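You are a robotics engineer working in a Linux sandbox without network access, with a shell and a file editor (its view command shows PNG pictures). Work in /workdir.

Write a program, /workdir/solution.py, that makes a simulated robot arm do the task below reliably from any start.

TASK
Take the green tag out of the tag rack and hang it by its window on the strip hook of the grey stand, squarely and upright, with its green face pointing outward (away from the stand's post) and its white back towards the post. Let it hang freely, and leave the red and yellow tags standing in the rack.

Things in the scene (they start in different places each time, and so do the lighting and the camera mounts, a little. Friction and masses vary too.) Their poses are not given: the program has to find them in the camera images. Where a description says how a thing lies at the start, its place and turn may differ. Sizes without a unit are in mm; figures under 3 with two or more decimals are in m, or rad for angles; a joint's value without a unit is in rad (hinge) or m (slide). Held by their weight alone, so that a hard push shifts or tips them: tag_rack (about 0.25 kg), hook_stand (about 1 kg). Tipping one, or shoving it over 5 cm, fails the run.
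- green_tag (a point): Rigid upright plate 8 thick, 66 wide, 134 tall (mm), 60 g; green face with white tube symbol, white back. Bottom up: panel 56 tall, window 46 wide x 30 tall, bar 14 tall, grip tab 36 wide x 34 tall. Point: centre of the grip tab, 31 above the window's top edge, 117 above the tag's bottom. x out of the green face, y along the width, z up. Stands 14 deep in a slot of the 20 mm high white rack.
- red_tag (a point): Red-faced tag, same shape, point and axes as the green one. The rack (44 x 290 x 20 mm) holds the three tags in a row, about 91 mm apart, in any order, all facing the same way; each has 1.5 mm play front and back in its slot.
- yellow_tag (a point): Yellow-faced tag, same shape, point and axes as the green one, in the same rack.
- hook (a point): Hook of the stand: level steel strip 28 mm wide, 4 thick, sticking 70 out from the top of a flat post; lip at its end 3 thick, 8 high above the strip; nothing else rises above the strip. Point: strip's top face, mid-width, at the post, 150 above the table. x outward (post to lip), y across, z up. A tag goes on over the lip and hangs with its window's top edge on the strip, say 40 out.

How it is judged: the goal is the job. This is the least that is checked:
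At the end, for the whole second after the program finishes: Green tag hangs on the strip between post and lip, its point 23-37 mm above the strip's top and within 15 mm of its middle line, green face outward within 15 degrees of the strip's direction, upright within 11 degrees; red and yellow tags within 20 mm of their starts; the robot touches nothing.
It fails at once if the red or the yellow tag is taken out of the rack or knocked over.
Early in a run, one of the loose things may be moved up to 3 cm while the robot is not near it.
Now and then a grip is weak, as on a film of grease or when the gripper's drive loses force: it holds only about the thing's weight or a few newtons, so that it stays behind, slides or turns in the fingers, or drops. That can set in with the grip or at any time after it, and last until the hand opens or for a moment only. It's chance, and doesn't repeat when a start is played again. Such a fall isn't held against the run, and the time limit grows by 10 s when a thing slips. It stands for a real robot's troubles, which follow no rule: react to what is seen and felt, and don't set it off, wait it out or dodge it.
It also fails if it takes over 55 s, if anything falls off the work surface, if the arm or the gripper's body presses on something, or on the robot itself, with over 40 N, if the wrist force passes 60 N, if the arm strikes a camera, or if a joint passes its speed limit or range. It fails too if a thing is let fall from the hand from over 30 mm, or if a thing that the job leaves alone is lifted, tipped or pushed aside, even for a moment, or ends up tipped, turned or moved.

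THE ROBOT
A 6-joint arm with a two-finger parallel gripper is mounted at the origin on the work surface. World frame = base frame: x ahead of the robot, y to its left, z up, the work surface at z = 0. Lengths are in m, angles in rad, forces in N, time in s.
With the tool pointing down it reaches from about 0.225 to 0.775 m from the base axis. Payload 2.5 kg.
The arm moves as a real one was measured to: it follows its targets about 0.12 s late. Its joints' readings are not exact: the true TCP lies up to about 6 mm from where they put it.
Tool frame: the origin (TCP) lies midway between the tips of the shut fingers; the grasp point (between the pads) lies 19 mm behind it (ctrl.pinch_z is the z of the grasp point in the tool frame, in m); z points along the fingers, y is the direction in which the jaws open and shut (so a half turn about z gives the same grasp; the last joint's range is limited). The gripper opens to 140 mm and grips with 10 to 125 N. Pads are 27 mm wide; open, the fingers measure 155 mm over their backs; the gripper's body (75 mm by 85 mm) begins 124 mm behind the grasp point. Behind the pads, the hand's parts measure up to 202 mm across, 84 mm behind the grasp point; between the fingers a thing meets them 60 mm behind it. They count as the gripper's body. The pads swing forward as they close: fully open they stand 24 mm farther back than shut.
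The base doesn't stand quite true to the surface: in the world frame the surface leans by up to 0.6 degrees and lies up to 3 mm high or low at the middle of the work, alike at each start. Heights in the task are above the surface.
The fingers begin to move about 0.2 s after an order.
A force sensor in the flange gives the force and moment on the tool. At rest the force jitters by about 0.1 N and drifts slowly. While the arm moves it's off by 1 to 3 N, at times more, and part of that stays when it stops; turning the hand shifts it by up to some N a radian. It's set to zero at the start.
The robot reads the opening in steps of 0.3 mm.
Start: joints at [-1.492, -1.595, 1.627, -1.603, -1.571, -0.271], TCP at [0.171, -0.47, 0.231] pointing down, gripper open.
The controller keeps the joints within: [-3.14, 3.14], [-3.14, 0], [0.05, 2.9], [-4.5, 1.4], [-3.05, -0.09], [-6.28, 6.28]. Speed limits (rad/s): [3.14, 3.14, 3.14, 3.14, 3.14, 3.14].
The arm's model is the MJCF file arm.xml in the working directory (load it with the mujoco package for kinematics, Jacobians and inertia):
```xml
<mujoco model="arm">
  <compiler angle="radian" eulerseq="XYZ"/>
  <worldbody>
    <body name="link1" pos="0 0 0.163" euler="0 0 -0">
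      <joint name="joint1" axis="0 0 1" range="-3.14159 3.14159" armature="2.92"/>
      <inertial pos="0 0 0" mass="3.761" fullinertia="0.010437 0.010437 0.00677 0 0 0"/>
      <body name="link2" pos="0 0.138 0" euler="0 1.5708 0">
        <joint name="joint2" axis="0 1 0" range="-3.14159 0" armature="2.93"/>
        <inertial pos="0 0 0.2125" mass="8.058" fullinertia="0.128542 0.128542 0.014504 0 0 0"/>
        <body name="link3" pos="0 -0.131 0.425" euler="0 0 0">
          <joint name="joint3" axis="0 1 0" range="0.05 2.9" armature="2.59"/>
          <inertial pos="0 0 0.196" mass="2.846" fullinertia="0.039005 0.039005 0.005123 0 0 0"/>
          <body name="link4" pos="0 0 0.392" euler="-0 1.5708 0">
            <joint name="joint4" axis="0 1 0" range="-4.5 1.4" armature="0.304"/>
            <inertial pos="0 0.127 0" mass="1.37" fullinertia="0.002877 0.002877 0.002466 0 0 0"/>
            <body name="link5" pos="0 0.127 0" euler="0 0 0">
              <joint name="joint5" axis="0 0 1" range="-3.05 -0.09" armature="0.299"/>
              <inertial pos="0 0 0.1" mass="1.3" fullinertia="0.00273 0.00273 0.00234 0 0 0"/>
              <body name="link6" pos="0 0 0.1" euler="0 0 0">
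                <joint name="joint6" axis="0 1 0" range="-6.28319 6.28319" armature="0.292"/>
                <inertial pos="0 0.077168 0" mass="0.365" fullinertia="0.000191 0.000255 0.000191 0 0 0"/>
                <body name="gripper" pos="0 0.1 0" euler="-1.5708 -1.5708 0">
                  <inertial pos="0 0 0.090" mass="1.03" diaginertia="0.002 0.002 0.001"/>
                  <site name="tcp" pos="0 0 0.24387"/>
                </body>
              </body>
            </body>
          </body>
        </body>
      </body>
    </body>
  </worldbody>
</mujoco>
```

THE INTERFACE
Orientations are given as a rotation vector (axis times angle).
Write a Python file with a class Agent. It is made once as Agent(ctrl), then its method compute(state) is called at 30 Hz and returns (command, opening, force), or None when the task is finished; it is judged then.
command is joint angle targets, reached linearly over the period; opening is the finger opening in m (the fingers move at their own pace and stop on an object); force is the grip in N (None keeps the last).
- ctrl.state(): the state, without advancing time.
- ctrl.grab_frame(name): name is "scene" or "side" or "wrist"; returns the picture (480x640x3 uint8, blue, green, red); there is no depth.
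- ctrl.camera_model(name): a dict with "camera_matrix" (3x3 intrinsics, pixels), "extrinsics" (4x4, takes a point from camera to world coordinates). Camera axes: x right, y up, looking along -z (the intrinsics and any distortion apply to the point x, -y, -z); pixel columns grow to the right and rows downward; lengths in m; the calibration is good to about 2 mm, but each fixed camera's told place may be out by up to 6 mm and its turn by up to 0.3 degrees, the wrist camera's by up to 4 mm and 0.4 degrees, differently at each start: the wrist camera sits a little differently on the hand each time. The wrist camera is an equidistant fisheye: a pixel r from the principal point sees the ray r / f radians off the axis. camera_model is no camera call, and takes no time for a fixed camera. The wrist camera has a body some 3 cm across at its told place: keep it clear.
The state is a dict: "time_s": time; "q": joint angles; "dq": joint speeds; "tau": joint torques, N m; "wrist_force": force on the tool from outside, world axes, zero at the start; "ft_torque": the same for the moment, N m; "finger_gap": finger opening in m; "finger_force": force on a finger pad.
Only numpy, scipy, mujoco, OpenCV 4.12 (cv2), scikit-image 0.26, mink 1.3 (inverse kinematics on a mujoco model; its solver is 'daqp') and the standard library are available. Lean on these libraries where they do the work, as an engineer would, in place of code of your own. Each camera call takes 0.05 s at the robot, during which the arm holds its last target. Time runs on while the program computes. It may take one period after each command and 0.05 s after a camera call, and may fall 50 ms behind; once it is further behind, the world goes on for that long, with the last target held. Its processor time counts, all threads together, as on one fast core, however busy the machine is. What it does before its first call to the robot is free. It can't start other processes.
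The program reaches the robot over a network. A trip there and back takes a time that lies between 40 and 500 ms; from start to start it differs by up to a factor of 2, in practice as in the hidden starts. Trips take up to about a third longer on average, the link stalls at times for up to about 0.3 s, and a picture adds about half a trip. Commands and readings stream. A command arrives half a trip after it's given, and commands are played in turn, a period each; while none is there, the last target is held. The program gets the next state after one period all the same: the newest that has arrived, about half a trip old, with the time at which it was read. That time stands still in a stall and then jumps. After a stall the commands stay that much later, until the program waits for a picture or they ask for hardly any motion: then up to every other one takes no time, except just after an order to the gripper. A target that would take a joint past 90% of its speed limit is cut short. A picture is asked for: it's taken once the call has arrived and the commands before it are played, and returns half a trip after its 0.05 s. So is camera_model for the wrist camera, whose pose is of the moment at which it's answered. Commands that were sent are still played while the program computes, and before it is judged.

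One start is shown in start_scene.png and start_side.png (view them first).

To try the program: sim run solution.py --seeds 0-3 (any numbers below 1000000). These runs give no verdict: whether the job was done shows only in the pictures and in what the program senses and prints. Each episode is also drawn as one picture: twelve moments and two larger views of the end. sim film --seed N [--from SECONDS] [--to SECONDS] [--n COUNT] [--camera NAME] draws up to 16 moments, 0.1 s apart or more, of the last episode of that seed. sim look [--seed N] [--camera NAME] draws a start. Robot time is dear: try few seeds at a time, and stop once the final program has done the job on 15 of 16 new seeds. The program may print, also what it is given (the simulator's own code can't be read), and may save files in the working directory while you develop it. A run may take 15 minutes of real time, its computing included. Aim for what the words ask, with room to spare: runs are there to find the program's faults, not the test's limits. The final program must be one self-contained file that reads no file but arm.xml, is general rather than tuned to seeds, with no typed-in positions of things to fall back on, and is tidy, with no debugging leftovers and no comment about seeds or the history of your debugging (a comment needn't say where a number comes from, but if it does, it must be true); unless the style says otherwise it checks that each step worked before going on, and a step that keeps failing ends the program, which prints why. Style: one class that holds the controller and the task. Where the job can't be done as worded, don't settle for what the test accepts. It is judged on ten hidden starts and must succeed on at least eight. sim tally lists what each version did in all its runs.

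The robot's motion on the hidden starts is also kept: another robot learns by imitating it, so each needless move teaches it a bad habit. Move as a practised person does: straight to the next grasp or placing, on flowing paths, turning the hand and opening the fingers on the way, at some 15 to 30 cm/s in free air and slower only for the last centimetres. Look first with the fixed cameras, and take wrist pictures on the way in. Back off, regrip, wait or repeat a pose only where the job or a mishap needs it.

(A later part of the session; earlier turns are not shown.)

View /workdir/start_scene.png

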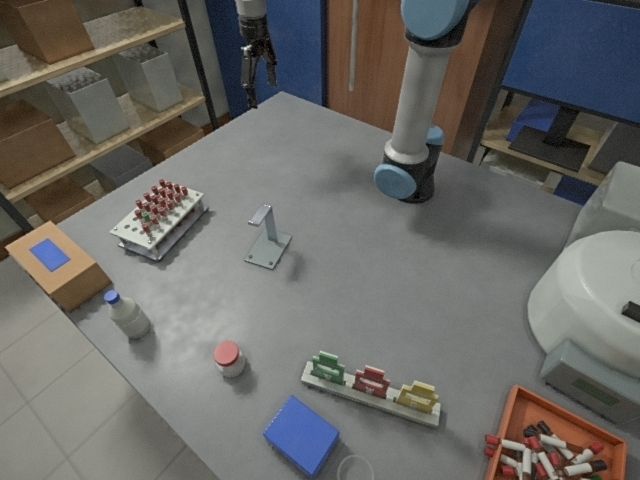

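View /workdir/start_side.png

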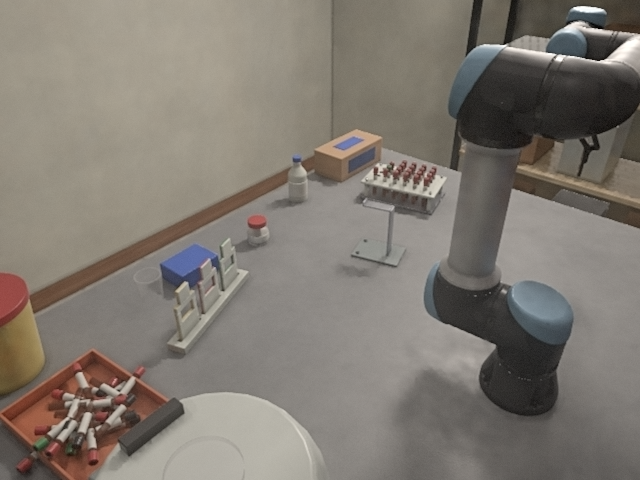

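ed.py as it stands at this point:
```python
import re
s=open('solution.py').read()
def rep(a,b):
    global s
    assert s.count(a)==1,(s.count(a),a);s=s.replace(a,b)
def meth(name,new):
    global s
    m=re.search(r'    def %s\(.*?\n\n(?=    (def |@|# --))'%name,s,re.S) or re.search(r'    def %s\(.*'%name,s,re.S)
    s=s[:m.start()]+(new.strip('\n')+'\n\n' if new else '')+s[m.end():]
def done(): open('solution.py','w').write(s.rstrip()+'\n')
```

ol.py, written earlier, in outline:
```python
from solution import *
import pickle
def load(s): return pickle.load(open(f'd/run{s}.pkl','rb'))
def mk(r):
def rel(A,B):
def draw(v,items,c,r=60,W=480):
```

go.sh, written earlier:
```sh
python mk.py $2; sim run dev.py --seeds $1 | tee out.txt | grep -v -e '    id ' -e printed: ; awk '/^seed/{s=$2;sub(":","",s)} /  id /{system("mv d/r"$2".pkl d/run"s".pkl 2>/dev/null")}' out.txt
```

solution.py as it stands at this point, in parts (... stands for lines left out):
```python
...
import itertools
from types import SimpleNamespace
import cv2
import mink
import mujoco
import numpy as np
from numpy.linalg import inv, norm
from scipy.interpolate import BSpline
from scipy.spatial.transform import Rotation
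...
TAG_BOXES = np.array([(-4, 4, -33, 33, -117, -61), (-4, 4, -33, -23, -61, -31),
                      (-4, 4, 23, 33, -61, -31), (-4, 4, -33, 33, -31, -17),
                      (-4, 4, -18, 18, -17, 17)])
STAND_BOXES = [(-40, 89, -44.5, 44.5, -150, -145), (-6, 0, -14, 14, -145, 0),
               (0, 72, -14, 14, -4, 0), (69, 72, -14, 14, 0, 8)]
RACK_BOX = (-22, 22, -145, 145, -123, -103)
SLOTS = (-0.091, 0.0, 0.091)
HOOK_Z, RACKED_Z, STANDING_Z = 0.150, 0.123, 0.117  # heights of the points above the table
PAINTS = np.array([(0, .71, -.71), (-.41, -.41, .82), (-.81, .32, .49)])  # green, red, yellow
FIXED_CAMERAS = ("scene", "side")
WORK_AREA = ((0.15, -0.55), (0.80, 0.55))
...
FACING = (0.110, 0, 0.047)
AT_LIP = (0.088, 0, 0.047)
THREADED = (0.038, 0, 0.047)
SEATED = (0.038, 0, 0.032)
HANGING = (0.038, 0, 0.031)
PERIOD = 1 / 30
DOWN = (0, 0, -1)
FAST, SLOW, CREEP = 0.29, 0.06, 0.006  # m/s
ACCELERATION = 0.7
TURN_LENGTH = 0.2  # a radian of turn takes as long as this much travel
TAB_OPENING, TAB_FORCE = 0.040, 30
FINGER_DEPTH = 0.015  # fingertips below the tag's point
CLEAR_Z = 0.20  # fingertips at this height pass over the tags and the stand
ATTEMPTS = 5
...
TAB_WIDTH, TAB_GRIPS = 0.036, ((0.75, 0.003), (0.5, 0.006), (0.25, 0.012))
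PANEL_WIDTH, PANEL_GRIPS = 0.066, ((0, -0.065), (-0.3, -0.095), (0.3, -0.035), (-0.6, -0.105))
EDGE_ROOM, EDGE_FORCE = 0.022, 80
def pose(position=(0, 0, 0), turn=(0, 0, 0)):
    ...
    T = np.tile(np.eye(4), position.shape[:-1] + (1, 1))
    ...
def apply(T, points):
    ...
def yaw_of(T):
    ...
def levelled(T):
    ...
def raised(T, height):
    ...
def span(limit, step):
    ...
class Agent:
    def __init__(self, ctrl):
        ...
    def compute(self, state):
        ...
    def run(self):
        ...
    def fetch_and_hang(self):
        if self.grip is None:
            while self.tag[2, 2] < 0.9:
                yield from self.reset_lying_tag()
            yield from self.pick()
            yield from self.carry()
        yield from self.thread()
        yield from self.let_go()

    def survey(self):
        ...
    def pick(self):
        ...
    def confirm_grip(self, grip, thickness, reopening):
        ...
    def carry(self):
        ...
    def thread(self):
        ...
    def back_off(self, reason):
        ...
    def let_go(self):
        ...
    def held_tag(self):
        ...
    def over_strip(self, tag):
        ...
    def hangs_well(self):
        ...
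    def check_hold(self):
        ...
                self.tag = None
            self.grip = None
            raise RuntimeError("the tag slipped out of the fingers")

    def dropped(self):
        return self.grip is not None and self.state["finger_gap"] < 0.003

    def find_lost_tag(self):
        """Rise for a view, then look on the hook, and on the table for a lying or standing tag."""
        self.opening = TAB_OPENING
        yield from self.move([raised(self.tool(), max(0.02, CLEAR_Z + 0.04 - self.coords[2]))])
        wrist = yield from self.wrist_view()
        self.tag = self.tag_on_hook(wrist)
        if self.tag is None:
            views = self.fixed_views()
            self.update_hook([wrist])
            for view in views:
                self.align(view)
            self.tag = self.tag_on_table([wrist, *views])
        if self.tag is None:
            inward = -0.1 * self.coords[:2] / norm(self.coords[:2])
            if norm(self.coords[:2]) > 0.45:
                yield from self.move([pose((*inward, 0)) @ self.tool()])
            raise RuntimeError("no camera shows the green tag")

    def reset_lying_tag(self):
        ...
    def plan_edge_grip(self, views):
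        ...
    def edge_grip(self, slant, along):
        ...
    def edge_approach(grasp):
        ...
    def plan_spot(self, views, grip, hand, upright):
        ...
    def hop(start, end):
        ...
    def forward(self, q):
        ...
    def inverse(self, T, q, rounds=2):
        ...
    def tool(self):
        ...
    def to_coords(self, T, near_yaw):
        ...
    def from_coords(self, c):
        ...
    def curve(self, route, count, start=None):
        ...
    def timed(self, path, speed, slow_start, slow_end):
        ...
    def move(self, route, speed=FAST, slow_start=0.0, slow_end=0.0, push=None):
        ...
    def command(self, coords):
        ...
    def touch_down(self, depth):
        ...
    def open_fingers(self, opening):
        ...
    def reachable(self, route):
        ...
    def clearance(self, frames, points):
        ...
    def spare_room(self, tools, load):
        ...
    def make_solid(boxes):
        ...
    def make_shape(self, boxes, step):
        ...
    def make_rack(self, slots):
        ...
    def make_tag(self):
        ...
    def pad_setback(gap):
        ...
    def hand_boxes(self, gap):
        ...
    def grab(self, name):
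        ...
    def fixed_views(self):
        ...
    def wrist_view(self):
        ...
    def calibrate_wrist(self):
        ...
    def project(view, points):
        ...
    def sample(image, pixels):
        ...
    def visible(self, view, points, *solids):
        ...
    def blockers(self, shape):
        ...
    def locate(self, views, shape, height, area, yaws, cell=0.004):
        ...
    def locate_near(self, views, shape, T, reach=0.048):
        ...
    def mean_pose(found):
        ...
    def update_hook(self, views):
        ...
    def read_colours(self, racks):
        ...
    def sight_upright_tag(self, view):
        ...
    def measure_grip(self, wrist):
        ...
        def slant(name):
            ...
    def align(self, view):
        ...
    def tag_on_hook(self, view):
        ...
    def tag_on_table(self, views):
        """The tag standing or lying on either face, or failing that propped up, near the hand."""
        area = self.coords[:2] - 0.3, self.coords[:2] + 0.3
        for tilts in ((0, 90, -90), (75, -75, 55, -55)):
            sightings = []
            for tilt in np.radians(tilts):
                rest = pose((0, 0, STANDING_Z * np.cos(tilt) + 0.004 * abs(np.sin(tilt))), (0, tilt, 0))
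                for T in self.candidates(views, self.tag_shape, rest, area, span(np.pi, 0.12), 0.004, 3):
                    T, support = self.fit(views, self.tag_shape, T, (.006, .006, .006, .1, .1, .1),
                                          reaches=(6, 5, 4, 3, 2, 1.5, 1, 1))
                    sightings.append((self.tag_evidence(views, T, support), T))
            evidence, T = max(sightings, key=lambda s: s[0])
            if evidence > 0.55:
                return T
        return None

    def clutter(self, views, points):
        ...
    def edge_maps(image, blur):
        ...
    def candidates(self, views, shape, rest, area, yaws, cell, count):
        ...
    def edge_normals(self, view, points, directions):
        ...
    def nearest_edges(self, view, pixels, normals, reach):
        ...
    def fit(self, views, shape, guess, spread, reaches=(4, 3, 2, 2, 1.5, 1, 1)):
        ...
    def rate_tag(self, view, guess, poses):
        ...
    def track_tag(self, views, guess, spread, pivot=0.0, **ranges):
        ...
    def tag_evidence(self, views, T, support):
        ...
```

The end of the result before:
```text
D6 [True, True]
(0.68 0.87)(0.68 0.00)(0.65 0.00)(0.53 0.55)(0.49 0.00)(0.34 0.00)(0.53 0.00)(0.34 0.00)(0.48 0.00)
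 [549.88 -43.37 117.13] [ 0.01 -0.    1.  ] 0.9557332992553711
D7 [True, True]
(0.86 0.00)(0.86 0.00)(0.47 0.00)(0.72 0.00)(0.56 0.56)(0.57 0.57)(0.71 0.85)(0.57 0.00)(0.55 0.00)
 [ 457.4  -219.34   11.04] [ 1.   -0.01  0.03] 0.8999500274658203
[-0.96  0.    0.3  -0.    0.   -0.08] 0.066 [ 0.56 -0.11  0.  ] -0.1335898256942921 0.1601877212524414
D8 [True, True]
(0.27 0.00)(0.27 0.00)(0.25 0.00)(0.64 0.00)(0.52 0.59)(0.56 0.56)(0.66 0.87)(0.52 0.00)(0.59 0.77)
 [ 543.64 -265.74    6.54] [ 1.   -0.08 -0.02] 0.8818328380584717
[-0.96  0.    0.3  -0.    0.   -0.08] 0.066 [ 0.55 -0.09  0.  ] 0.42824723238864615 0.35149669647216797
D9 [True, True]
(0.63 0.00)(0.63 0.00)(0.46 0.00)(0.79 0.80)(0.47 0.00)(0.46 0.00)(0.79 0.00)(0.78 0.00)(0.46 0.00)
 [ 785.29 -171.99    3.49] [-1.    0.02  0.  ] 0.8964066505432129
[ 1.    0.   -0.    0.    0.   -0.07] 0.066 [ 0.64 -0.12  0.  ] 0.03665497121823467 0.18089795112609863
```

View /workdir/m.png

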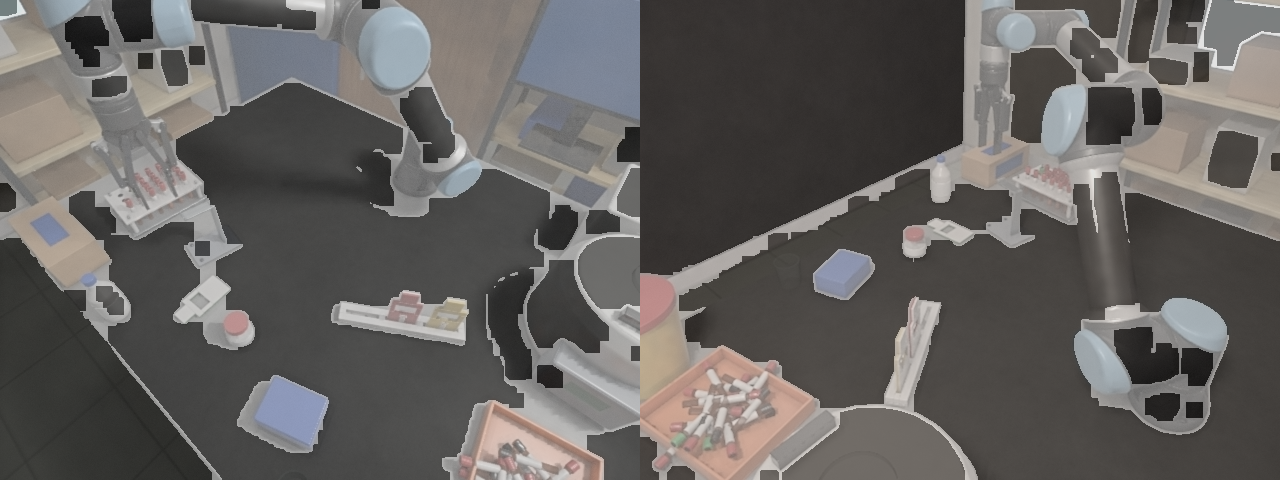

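```bash
cd /workdir; python - <<'E'
from ed import *
rep("evidence > 0.55","evidence > 0.63")
rep('''            while self.tag[2, 2] < 0.9:
                yield from self.reset_lying_tag()
''','''            for _ in range(2):
                if self.lies():
                    yield from self.reset_lying_tag()
            if self.lies():
                raise RuntimeError("the tag couldn't be stood up")
''')
rep('''    def find_lost_tag(self):''','''    def lies(self):
        return self.tag[2, 2] < 0.9

    def find_lost_tag(self):''')
done()
E
bash go.sh 7-9 h_drop.py | grep -v near
```

```text
seed 7: ran (52.67 s, 3.38 s of it while the program computed)
  peaks (forces smoothed over 0.04 s; joint_speed as a share of its limit): {'wrist_N': 26.1, 'joint_speed': 0.6}
     fit calibrate_wrist [-2.2 -1.4 -2.2  0.  -0.  -0. ] 0.71
     tag 5.5 sight_upright_tag 1 [ 0.2 -1.  -0.  -0.   0.6 -0.1] sup 0.71 green 0.75 cpu 0.06 True
     INJECT 0.8664073556993683
    At 10.8 s: the tag slipped out of the fingers.
     tag 12.1 tag_on_hook 1 [36.7  8.8  0.   0.   1.5 -1.6] sup 0.38 green 0.06 cpu 0.13 False
     table (array([ 447.3, -225.7,    9.1]), array([100. ,  -1.6,   1.9])) 0.7744752670000001
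     tag 17.3 reset_lying_tag 1 [ 1.8 -0.  -0.7 -0.4 -0.5 -0.6] sup 0.79 green 0.54 cpu 0.05 True
     tag 23.4 reset_lying_tag 1 [ 0.2  0.4  4.3 -0.6  5.5 -0. ] sup 0.55 green 0.97 cpu 0.03 True
     contact touch_down 25.3833 [ 681.9 -184.5    3.3]
     tag 30.1 reset_lying_tag 1 [-0.2 -1.3 -3.8  1.2 -0.5  0.5] sup 0.54 green 0.80 cpu 0.05 True
     contact touch_down 32.425 [ 611.  -167.1    6.6]
    At 34.9 s: the fingers didn't close firmly on the tab.
     tag 38.3 reset_lying_tag 1 [-0.7 -3.2 -2.6 -0.   0.7 -0.2] sup 0.60 green 0.84 cpu 0.06 True
     contact touch_down 40.4167 [ 606.  -169.2    0.9]
    At 42.8 s: the fingers didn't close firmly on the tab.
     tag 46.0 reset_lying_tag 1 [-0.4 -0.8  1.9  2.5 -1.2 -0.9] sup 0.64 green 0.83 cpu 0.04 True
     contact touch_down 48.1167 [ 610.8 -170.9    7.1]
    At 50.6 s: the fingers didn't close firmly on the tab.
    At 51.2 s: the tag lies where the hand can't get at it.
    Giving up after 5 attempts, for the reasons above.
seed 8: ran (47.74 s, 3.27 s of it while the program computed)
  peaks (forces smoothed over 0.04 s; joint_speed as a share of its limit): {'wrist_N': 19.28, 'joint_speed': 0.4}
     fit calibrate_wrist [-2.8 -1.7 -1.9 -0.   0.   0. ] 0.69
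     tag 5.3 sight_upright_tag 1 [ 0.5 -1.2 -0.   0.   1.3  0.1] sup 0.49 green 0.79 cpu 0.06 True
     INJECT 0.9233443551480158
    At 10.6 s: the tag slipped out of the fingers.
     tag 11.8 tag_on_hook 1 [36.5  0.2  0.  -0.1 -0.3 -1.6] sup 0.34 green 0.08 cpu 0.08 False
     table (array([ 543. , -266.3,    8.3]), array([99.7, -7.3, -1.2])) 0.7560635310000001
     tag 16.6 reset_lying_tag 1 [ 1.1 -0.8 -0.7  0.3  1.6 -3.1] sup 0.77 green 0.56 cpu 0.05 True
     contact touch_down 19.175 [ 617.1 -235.3   -1.3]
    At 21.8 s: the fingers didn't close firmly on the tab.
     tag 24.9 reset_lying_tag 1 [ 0.2  0.2  0.  -0.2  0.1 -1.2] sup 0.77 green 0.56 cpu 0.06 True
     contact touch_down 27.7667 [ 617.1 -235.2   -2. ]
    At 30.2 s: the fingers didn't close firmly on the tab.
     tag 33.2 reset_lying_tag 1 [ 1.4  0.1 -1.2 -0.   1.3 -0.4] sup 0.67 green 0.75 cpu 0.06 True
     contact touch_down 35.7333 [ 617.9 -234.8   -1.3]
    At 38.2 s: the fingers didn't close firmly on the tab.
     tag 41.1 reset_lying_tag 1 [-1.2 -0.2 -0.  -0.  -1.4 -0.1] sup 0.73 green 0.50 cpu 0.04 True
     contact touch_down 43.875 [ 618.2 -234.9   -1.6]
    At 46.3 s: the fingers didn't close firmly on the tab.
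    Giving up after 5 attempts, for the reasons above.
seed 9: ran (43.86 s, 2.87 s of it while the program computed)
  peaks (forces smoothed over 0.04 s; joint_speed as a share of its limit): {'wrist_N': 18.88, 'joint_speed': 0.58}
     fit calibrate_wrist [-1.6  1.1 -1.6  0.  -0.   0. ] 0.69
     tag 4.7 sight_upright_tag 1 [ 0.3  1.7  0.   0.   0.2 -0.1] sup 0.70 green 0.75 cpu 0.04 True
     INJECT 0.6581230828745539
    At 9.3 s: the tag slipped out of the fingers.
     tag 10.4 tag_on_hook 1 [37.2  4.1 -0.  -0.   1.5  2.7] sup 0.35 green 0.00 cpu 0.13 False
     table (array([ 786.2, -171.3,    1.6]), array([-100. ,    0.7,   -0.4])) 0.773519147
     tag 15.1 reset_lying_tag 1 [-1.4  0.5  0.3 -0.1  0.3 -0.2] sup 0.82 green 0.08 cpu 0.04 True
     contact touch_down 17.0083 [ 721.5 -173.3   -6.5]
    At 19.5 s: the fingers didn't close firmly on the tab.
     tag 22.4 reset_lying_tag 1 [ 1.  -0.3  0.1  0.   0.2 -0.1] sup 0.77 green 0.72 cpu 0.04 True
     contact touch_down 24.575 [ 697.3 -174.6    1. ]
    At 27.0 s: the fingers didn't close firmly on the tab.
     tag 30.1 reset_lying_tag 1 [-1.6  0.4 -0.1  0.1  0.1 -0.4] sup 0.81 green 0.04 cpu 0.06 True
     contact touch_down 32.2417 [ 721.4 -173.1   -6.6]
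    At 34.7 s: the fingers didn't close firmly on the tab.
     tag 37.7 reset_lying_tag 1 [ 1.  -0.4 -0.1  0.1 -0.4 -0.2] sup 0.80 green 0.74 cpu 0.06 True
     contact touch_down 39.925 [ 697.1 -174.2    0.8]
    At 42.4 s: the fingers didn't close firmly on the tab.
    Giving up after 5 attempts, for the reasons above.
seed 7 drawn, picture: /workdir/pics/film_46_7.png
seed 8 drawn, picture: /workdir/pics/film_46_8.png
seed 9 drawn, picture: /workdir/pics/film_46_9.png
3 run
```

```bash
cd /workdir; python ol.py 7 8 9; python -c "
import cv2;i=cv2.imread('m.png');cv2.imwrite('m.png',cv2.resize(i,None,fx=.7,fy=.7,interpolation=cv2.INTER_AREA))"; cat > tr.py <<'E'
from ol import *
import sys
for a in sys.argv[1:]:
  s,t0,t1=a.split(',');print(s)
  for a,c,p in [x for x in load(s)[1] if float(t0)<x[0]['time_s']<float(t1)][::2]: print('%.2f gap %.1f ff %.0f cmd %.1f z %.1f'%(a['time_s'],a['finger_gap']*1000,a['finger_force'],1000*c[2],1000*A.forward(a['q'])[2,3]),a['wrist_force'])
E
python tr.py 7,32.2,34 8,19,21 9,16.8,18.6
```

View /workdir/m.png

```text
7
32.22 gap 58.0 ff 0 cmd 5.3 z 7.2 [-2.37  1.09  0.11]
32.29 gap 58.0 ff 0 cmd 4.9 z 6.8 [-2.49  1.37  0.23]
32.36 gap 58.0 ff 1 cmd 4.5 z 6.7 [-3.72  1.71  2.05]
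32.42 gap 58.0 ff 3 cmd 6.6 z 6.5 [-5.59  2.43  4.91]
32.48 gap 58.0 ff 4 cmd 7.2 z 6.3 [-7.49  3.37  7.09]
32.56 gap 58.0 ff 7 cmd 8.4 z 6.1 [-13.45   4.77  12.92]
32.62 gap 58.0 ff 9 cmd 8.9 z 6.0 [-18.18   5.94  18.27]
32.69 gap 58.0 ff 4 cmd 9.0 z 6.3 [-9.3   3.33  7.17]
32.76 gap 58.0 ff 1 cmd 9.0 z 6.7 [-3.86  1.4   1.27]
32.80 gap 58.0 ff 0 cmd 9.0 z 7.0 [-1.91  0.85 -0.52]
32.86 gap 58.0 ff 0 cmd 9.0 z 7.7 [-2.21  0.93 -0.57]
32.96 gap 58.0 ff 0 cmd 9.0 z 8.7 [-2.31  1.17 -0.66]
33.02 gap 58.0 ff 0 cmd 9.0 z 8.9 [-2.14  1.07 -0.61]
33.06 gap 58.0 ff 0 cmd 9.0 z 8.9 [-2.23  1.08 -0.64]
33.14 gap 39.8 ff 0 cmd 9.0 z 9.0 [-2.1   0.91 -0.72]
33.22 gap 29.9 ff 79 cmd 9.0 z 9.4 [-2.22  1.38  2.28]
33.29 gap 29.9 ff 79 cmd 9.0 z 9.4 [-1.92  1.4   2.46]
33.36 gap 29.9 ff 79 cmd 9.0 z 9.4 [-1.85  1.46  2.18]
33.42 gap 29.9 ff 79 cmd 9.0 z 9.4 [-1.93  1.27  2.4 ]
33.49 gap 29.9 ff 79 cmd 9.0 z 9.4 [-2.13  1.33  2.38]
33.56 gap 29.9 ff 79 cmd 9.0 z 9.4 [-1.72  1.58  2.22]
33.62 gap 29.9 ff 79 cmd 9.0 z 9.4 [-1.88  1.08  2.46]
33.69 gap 29.9 ff 79 cmd 9.0 z 9.4 [-2.02  1.2   2.34]
33.75 gap 29.9 ff 79 cmd 9.0 z 9.4 [-1.81  1.43  2.37]
33.81 gap 29.9 ff 79 cmd 9.0 z 9.4 [-1.92  1.32  2.3 ]
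33.89 gap 29.9 ff 79 cmd 9.0 z 9.4 [-1.78  1.33  2.16]
33.96 gap 29.9 ff 79 cmd 9.0 z 9.4 [-1.92  1.23  2.38]
8
19.02 gap 88.0 ff 0 cmd -2.4 z -0.7 [ 5.69  1.51 -0.42]
19.08 gap 88.0 ff 1 cmd -2.8 z -1.1 [5.73 1.93 0.65]
19.15 gap 88.0 ff 3 cmd -1.3 z -1.3 [4.95 2.23 4.36]
19.20 gap 88.0 ff 4 cmd -1.0 z -1.4 [4.24 2.39 6.94]
19.27 gap 88.0 ff 6 cmd 0.5 z -1.6 [ 3.59  3.26 10.97]
19.32 gap 88.0 ff 7 cmd 2.6 z -1.6 [ 3.17  3.59 13.46]
19.41 gap 88.0 ff 2 cmd 3.4 z -1.2 [4.13 2.43 3.23]
19.48 gap 88.0 ff 0 cmd 3.5 z -0.4 [ 5.56  1.92 -0.72]
19.52 gap 88.0 ff 0 cmd 3.5 z 0.5 [ 6.16  1.7  -0.69]
19.62 gap 88.0 ff 0 cmd 3.5 z 2.6 [ 5.33  2.56 -0.4 ]
19.68 gap 88.0 ff 0 cmd 3.5 z 3.2 [ 5.35  2.03 -0.52]
19.73 gap 88.0 ff 0 cmd 3.5 z 3.4 [ 5.52  1.81 -0.66]
19.82 gap 88.0 ff 0 cmd 3.5 z 3.5 [ 5.44  1.84 -0.88]
19.88 gap 78.2 ff 0 cmd 3.5 z 3.5 [ 5.41  1.82 -0.95]
19.94 gap 64.1 ff 33 cmd 3.5 z 3.5 [ 7.29  4.19 13.93]
20.02 gap 61.7 ff 80 cmd 3.5 z 4.2 [6.13 3.06 6.26]
20.07 gap 61.7 ff 80 cmd 3.5 z 4.2 [5.76 2.96 6.58]
20.15 gap 61.7 ff 80 cmd 3.5 z 4.2 [6.02 3.01 6.34]
20.22 gap 61.7 ff 80 cmd 3.5 z 4.2 [5.81 3.18 6.28]
20.27 gap 61.7 ff 80 cmd 3.5 z 4.2 [5.68 3.03 6.42]
20.35 gap 61.7 ff 80 cmd 3.5 z 4.2 [5.89 2.98 6.22]
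20.40 gap 61.7 ff 80 cmd 3.5 z 4.2 [5.76 2.85 6.45]
20.48 gap 61.7 ff 80 cmd 3.5 z 4.2 [5.75 2.82 6.43]
20.52 gap 61.7 ff 80 cmd 3.5 z 4.2 [5.84 2.87 6.43]
20.52 gap 61.7 ff 80 cmd 3.5 z 4.2 [5.84 2.87 6.43]
20.52 gap 61.7 ff 80 cmd 3.5 z 4.2 [5.84 2.87 6.43]
20.75 gap 61.7 ff 80 cmd 3.5 z 4.2 [6.03 2.99 6.34]
20.81 gap 61.7 ff 80 cmd 3.5 z 4.2 [6.   3.14 6.3 ]
20.88 gap 61.7 ff 80 cmd 3.5 z 4.2 [5.93 2.87 6.54]
20.95 gap 61.7 ff 80 cmd 3.5 z 4.2 [5.81 2.97 6.35]
9
16.82 gap 88.0 ff 0 cmd -7.2 z -5.7 [-3.14 -1.42 -0.12]
16.89 gap 88.0 ff 0 cmd -7.6 z -6.1 [-3.07 -1.61 -0.07]
16.95 gap 88.0 ff 2 cmd -8.0 z -6.4 [-4.17 -1.    3.19]
17.01 gap 88.0 ff 3 cmd -6.4 z -6.5 [-5.96 -0.33  5.9 ]
17.08 gap 88.0 ff 5 cmd -5.6 z -6.6 [-8.14  0.66 10.16]
17.09 gap 88.0 ff 5 cmd -3.4 z -6.6 [-8.46  0.55 10.47]
17.23 gap 88.0 ff 1 cmd -1.8 z -6.4 [-5.51 -0.63  2.74]
17.27 gap 88.0 ff 1 cmd -1.5 z -6.4 [-4.47 -0.79  1.31]
17.36 gap 88.0 ff 0 cmd -1.5 z -6.1 [-3.33 -1.78 -0.76]
17.40 gap 88.0 ff 0 cmd -1.5 z -5.4 [-2.92 -1.27 -0.4 ]
17.48 gap 88.0 ff 0 cmd -1.5 z -3.3 [-3.38 -1.06  0.4 ]
17.54 gap 88.0 ff 0 cmd -1.5 z -2.2 [-3.18 -1.63 -0.  ]
17.62 gap 88.0 ff 0 cmd -1.5 z -1.6 [-3.2  -1.38 -0.01]
17.69 gap 88.0 ff 0 cmd -1.5 z -1.5 [-3.22 -1.38 -0.12]
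17.76 gap 76.1 ff 0 cmd -1.5 z -1.5 [-3.1  -1.44 -0.22]
17.83 gap 61.2 ff 81 cmd -1.5 z -0.7 [-2.34 -1.82  2.83]
17.88 gap 61.2 ff 82 cmd -1.5 z -0.6 [-3.54 -1.28  6.44]
17.96 gap 61.2 ff 82 cmd -1.5 z -0.6 [-3.51 -1.42  6.34]
18.03 gap 61.2 ff 82 cmd -1.5 z -0.6 [-3.71 -1.34  6.32]
18.08 gap 61.2 ff 82 cmd -1.5 z -0.6 [-3.52 -1.43  6.42]
18.15 gap 61.2 ff 82 cmd -1.5 z -0.6 [-3.53 -1.34  6.66]
18.23 gap 61.2 ff 82 cmd -1.5 z -0.6 [-3.62 -1.26  6.56]
18.28 gap 61.2 ff 82 cmd -1.5 z -0.6 [-3.56 -1.29  6.27]
18.37 gap 61.2 ff 82 cmd -1.5 z -0.6 [-3.5  -1.46  6.4 ]
18.43 gap 61.2 ff 82 cmd -1.5 z -0.6 [-3.62 -1.49  6.17]
18.49 gap 61.2 ff 82 cmd -1.5 z -0.6 [-3.56 -1.3   6.24]
18.56 gap 61.2 ff 82 cmd -1.5 z -0.6 [-3.47 -1.25  6.49]
```

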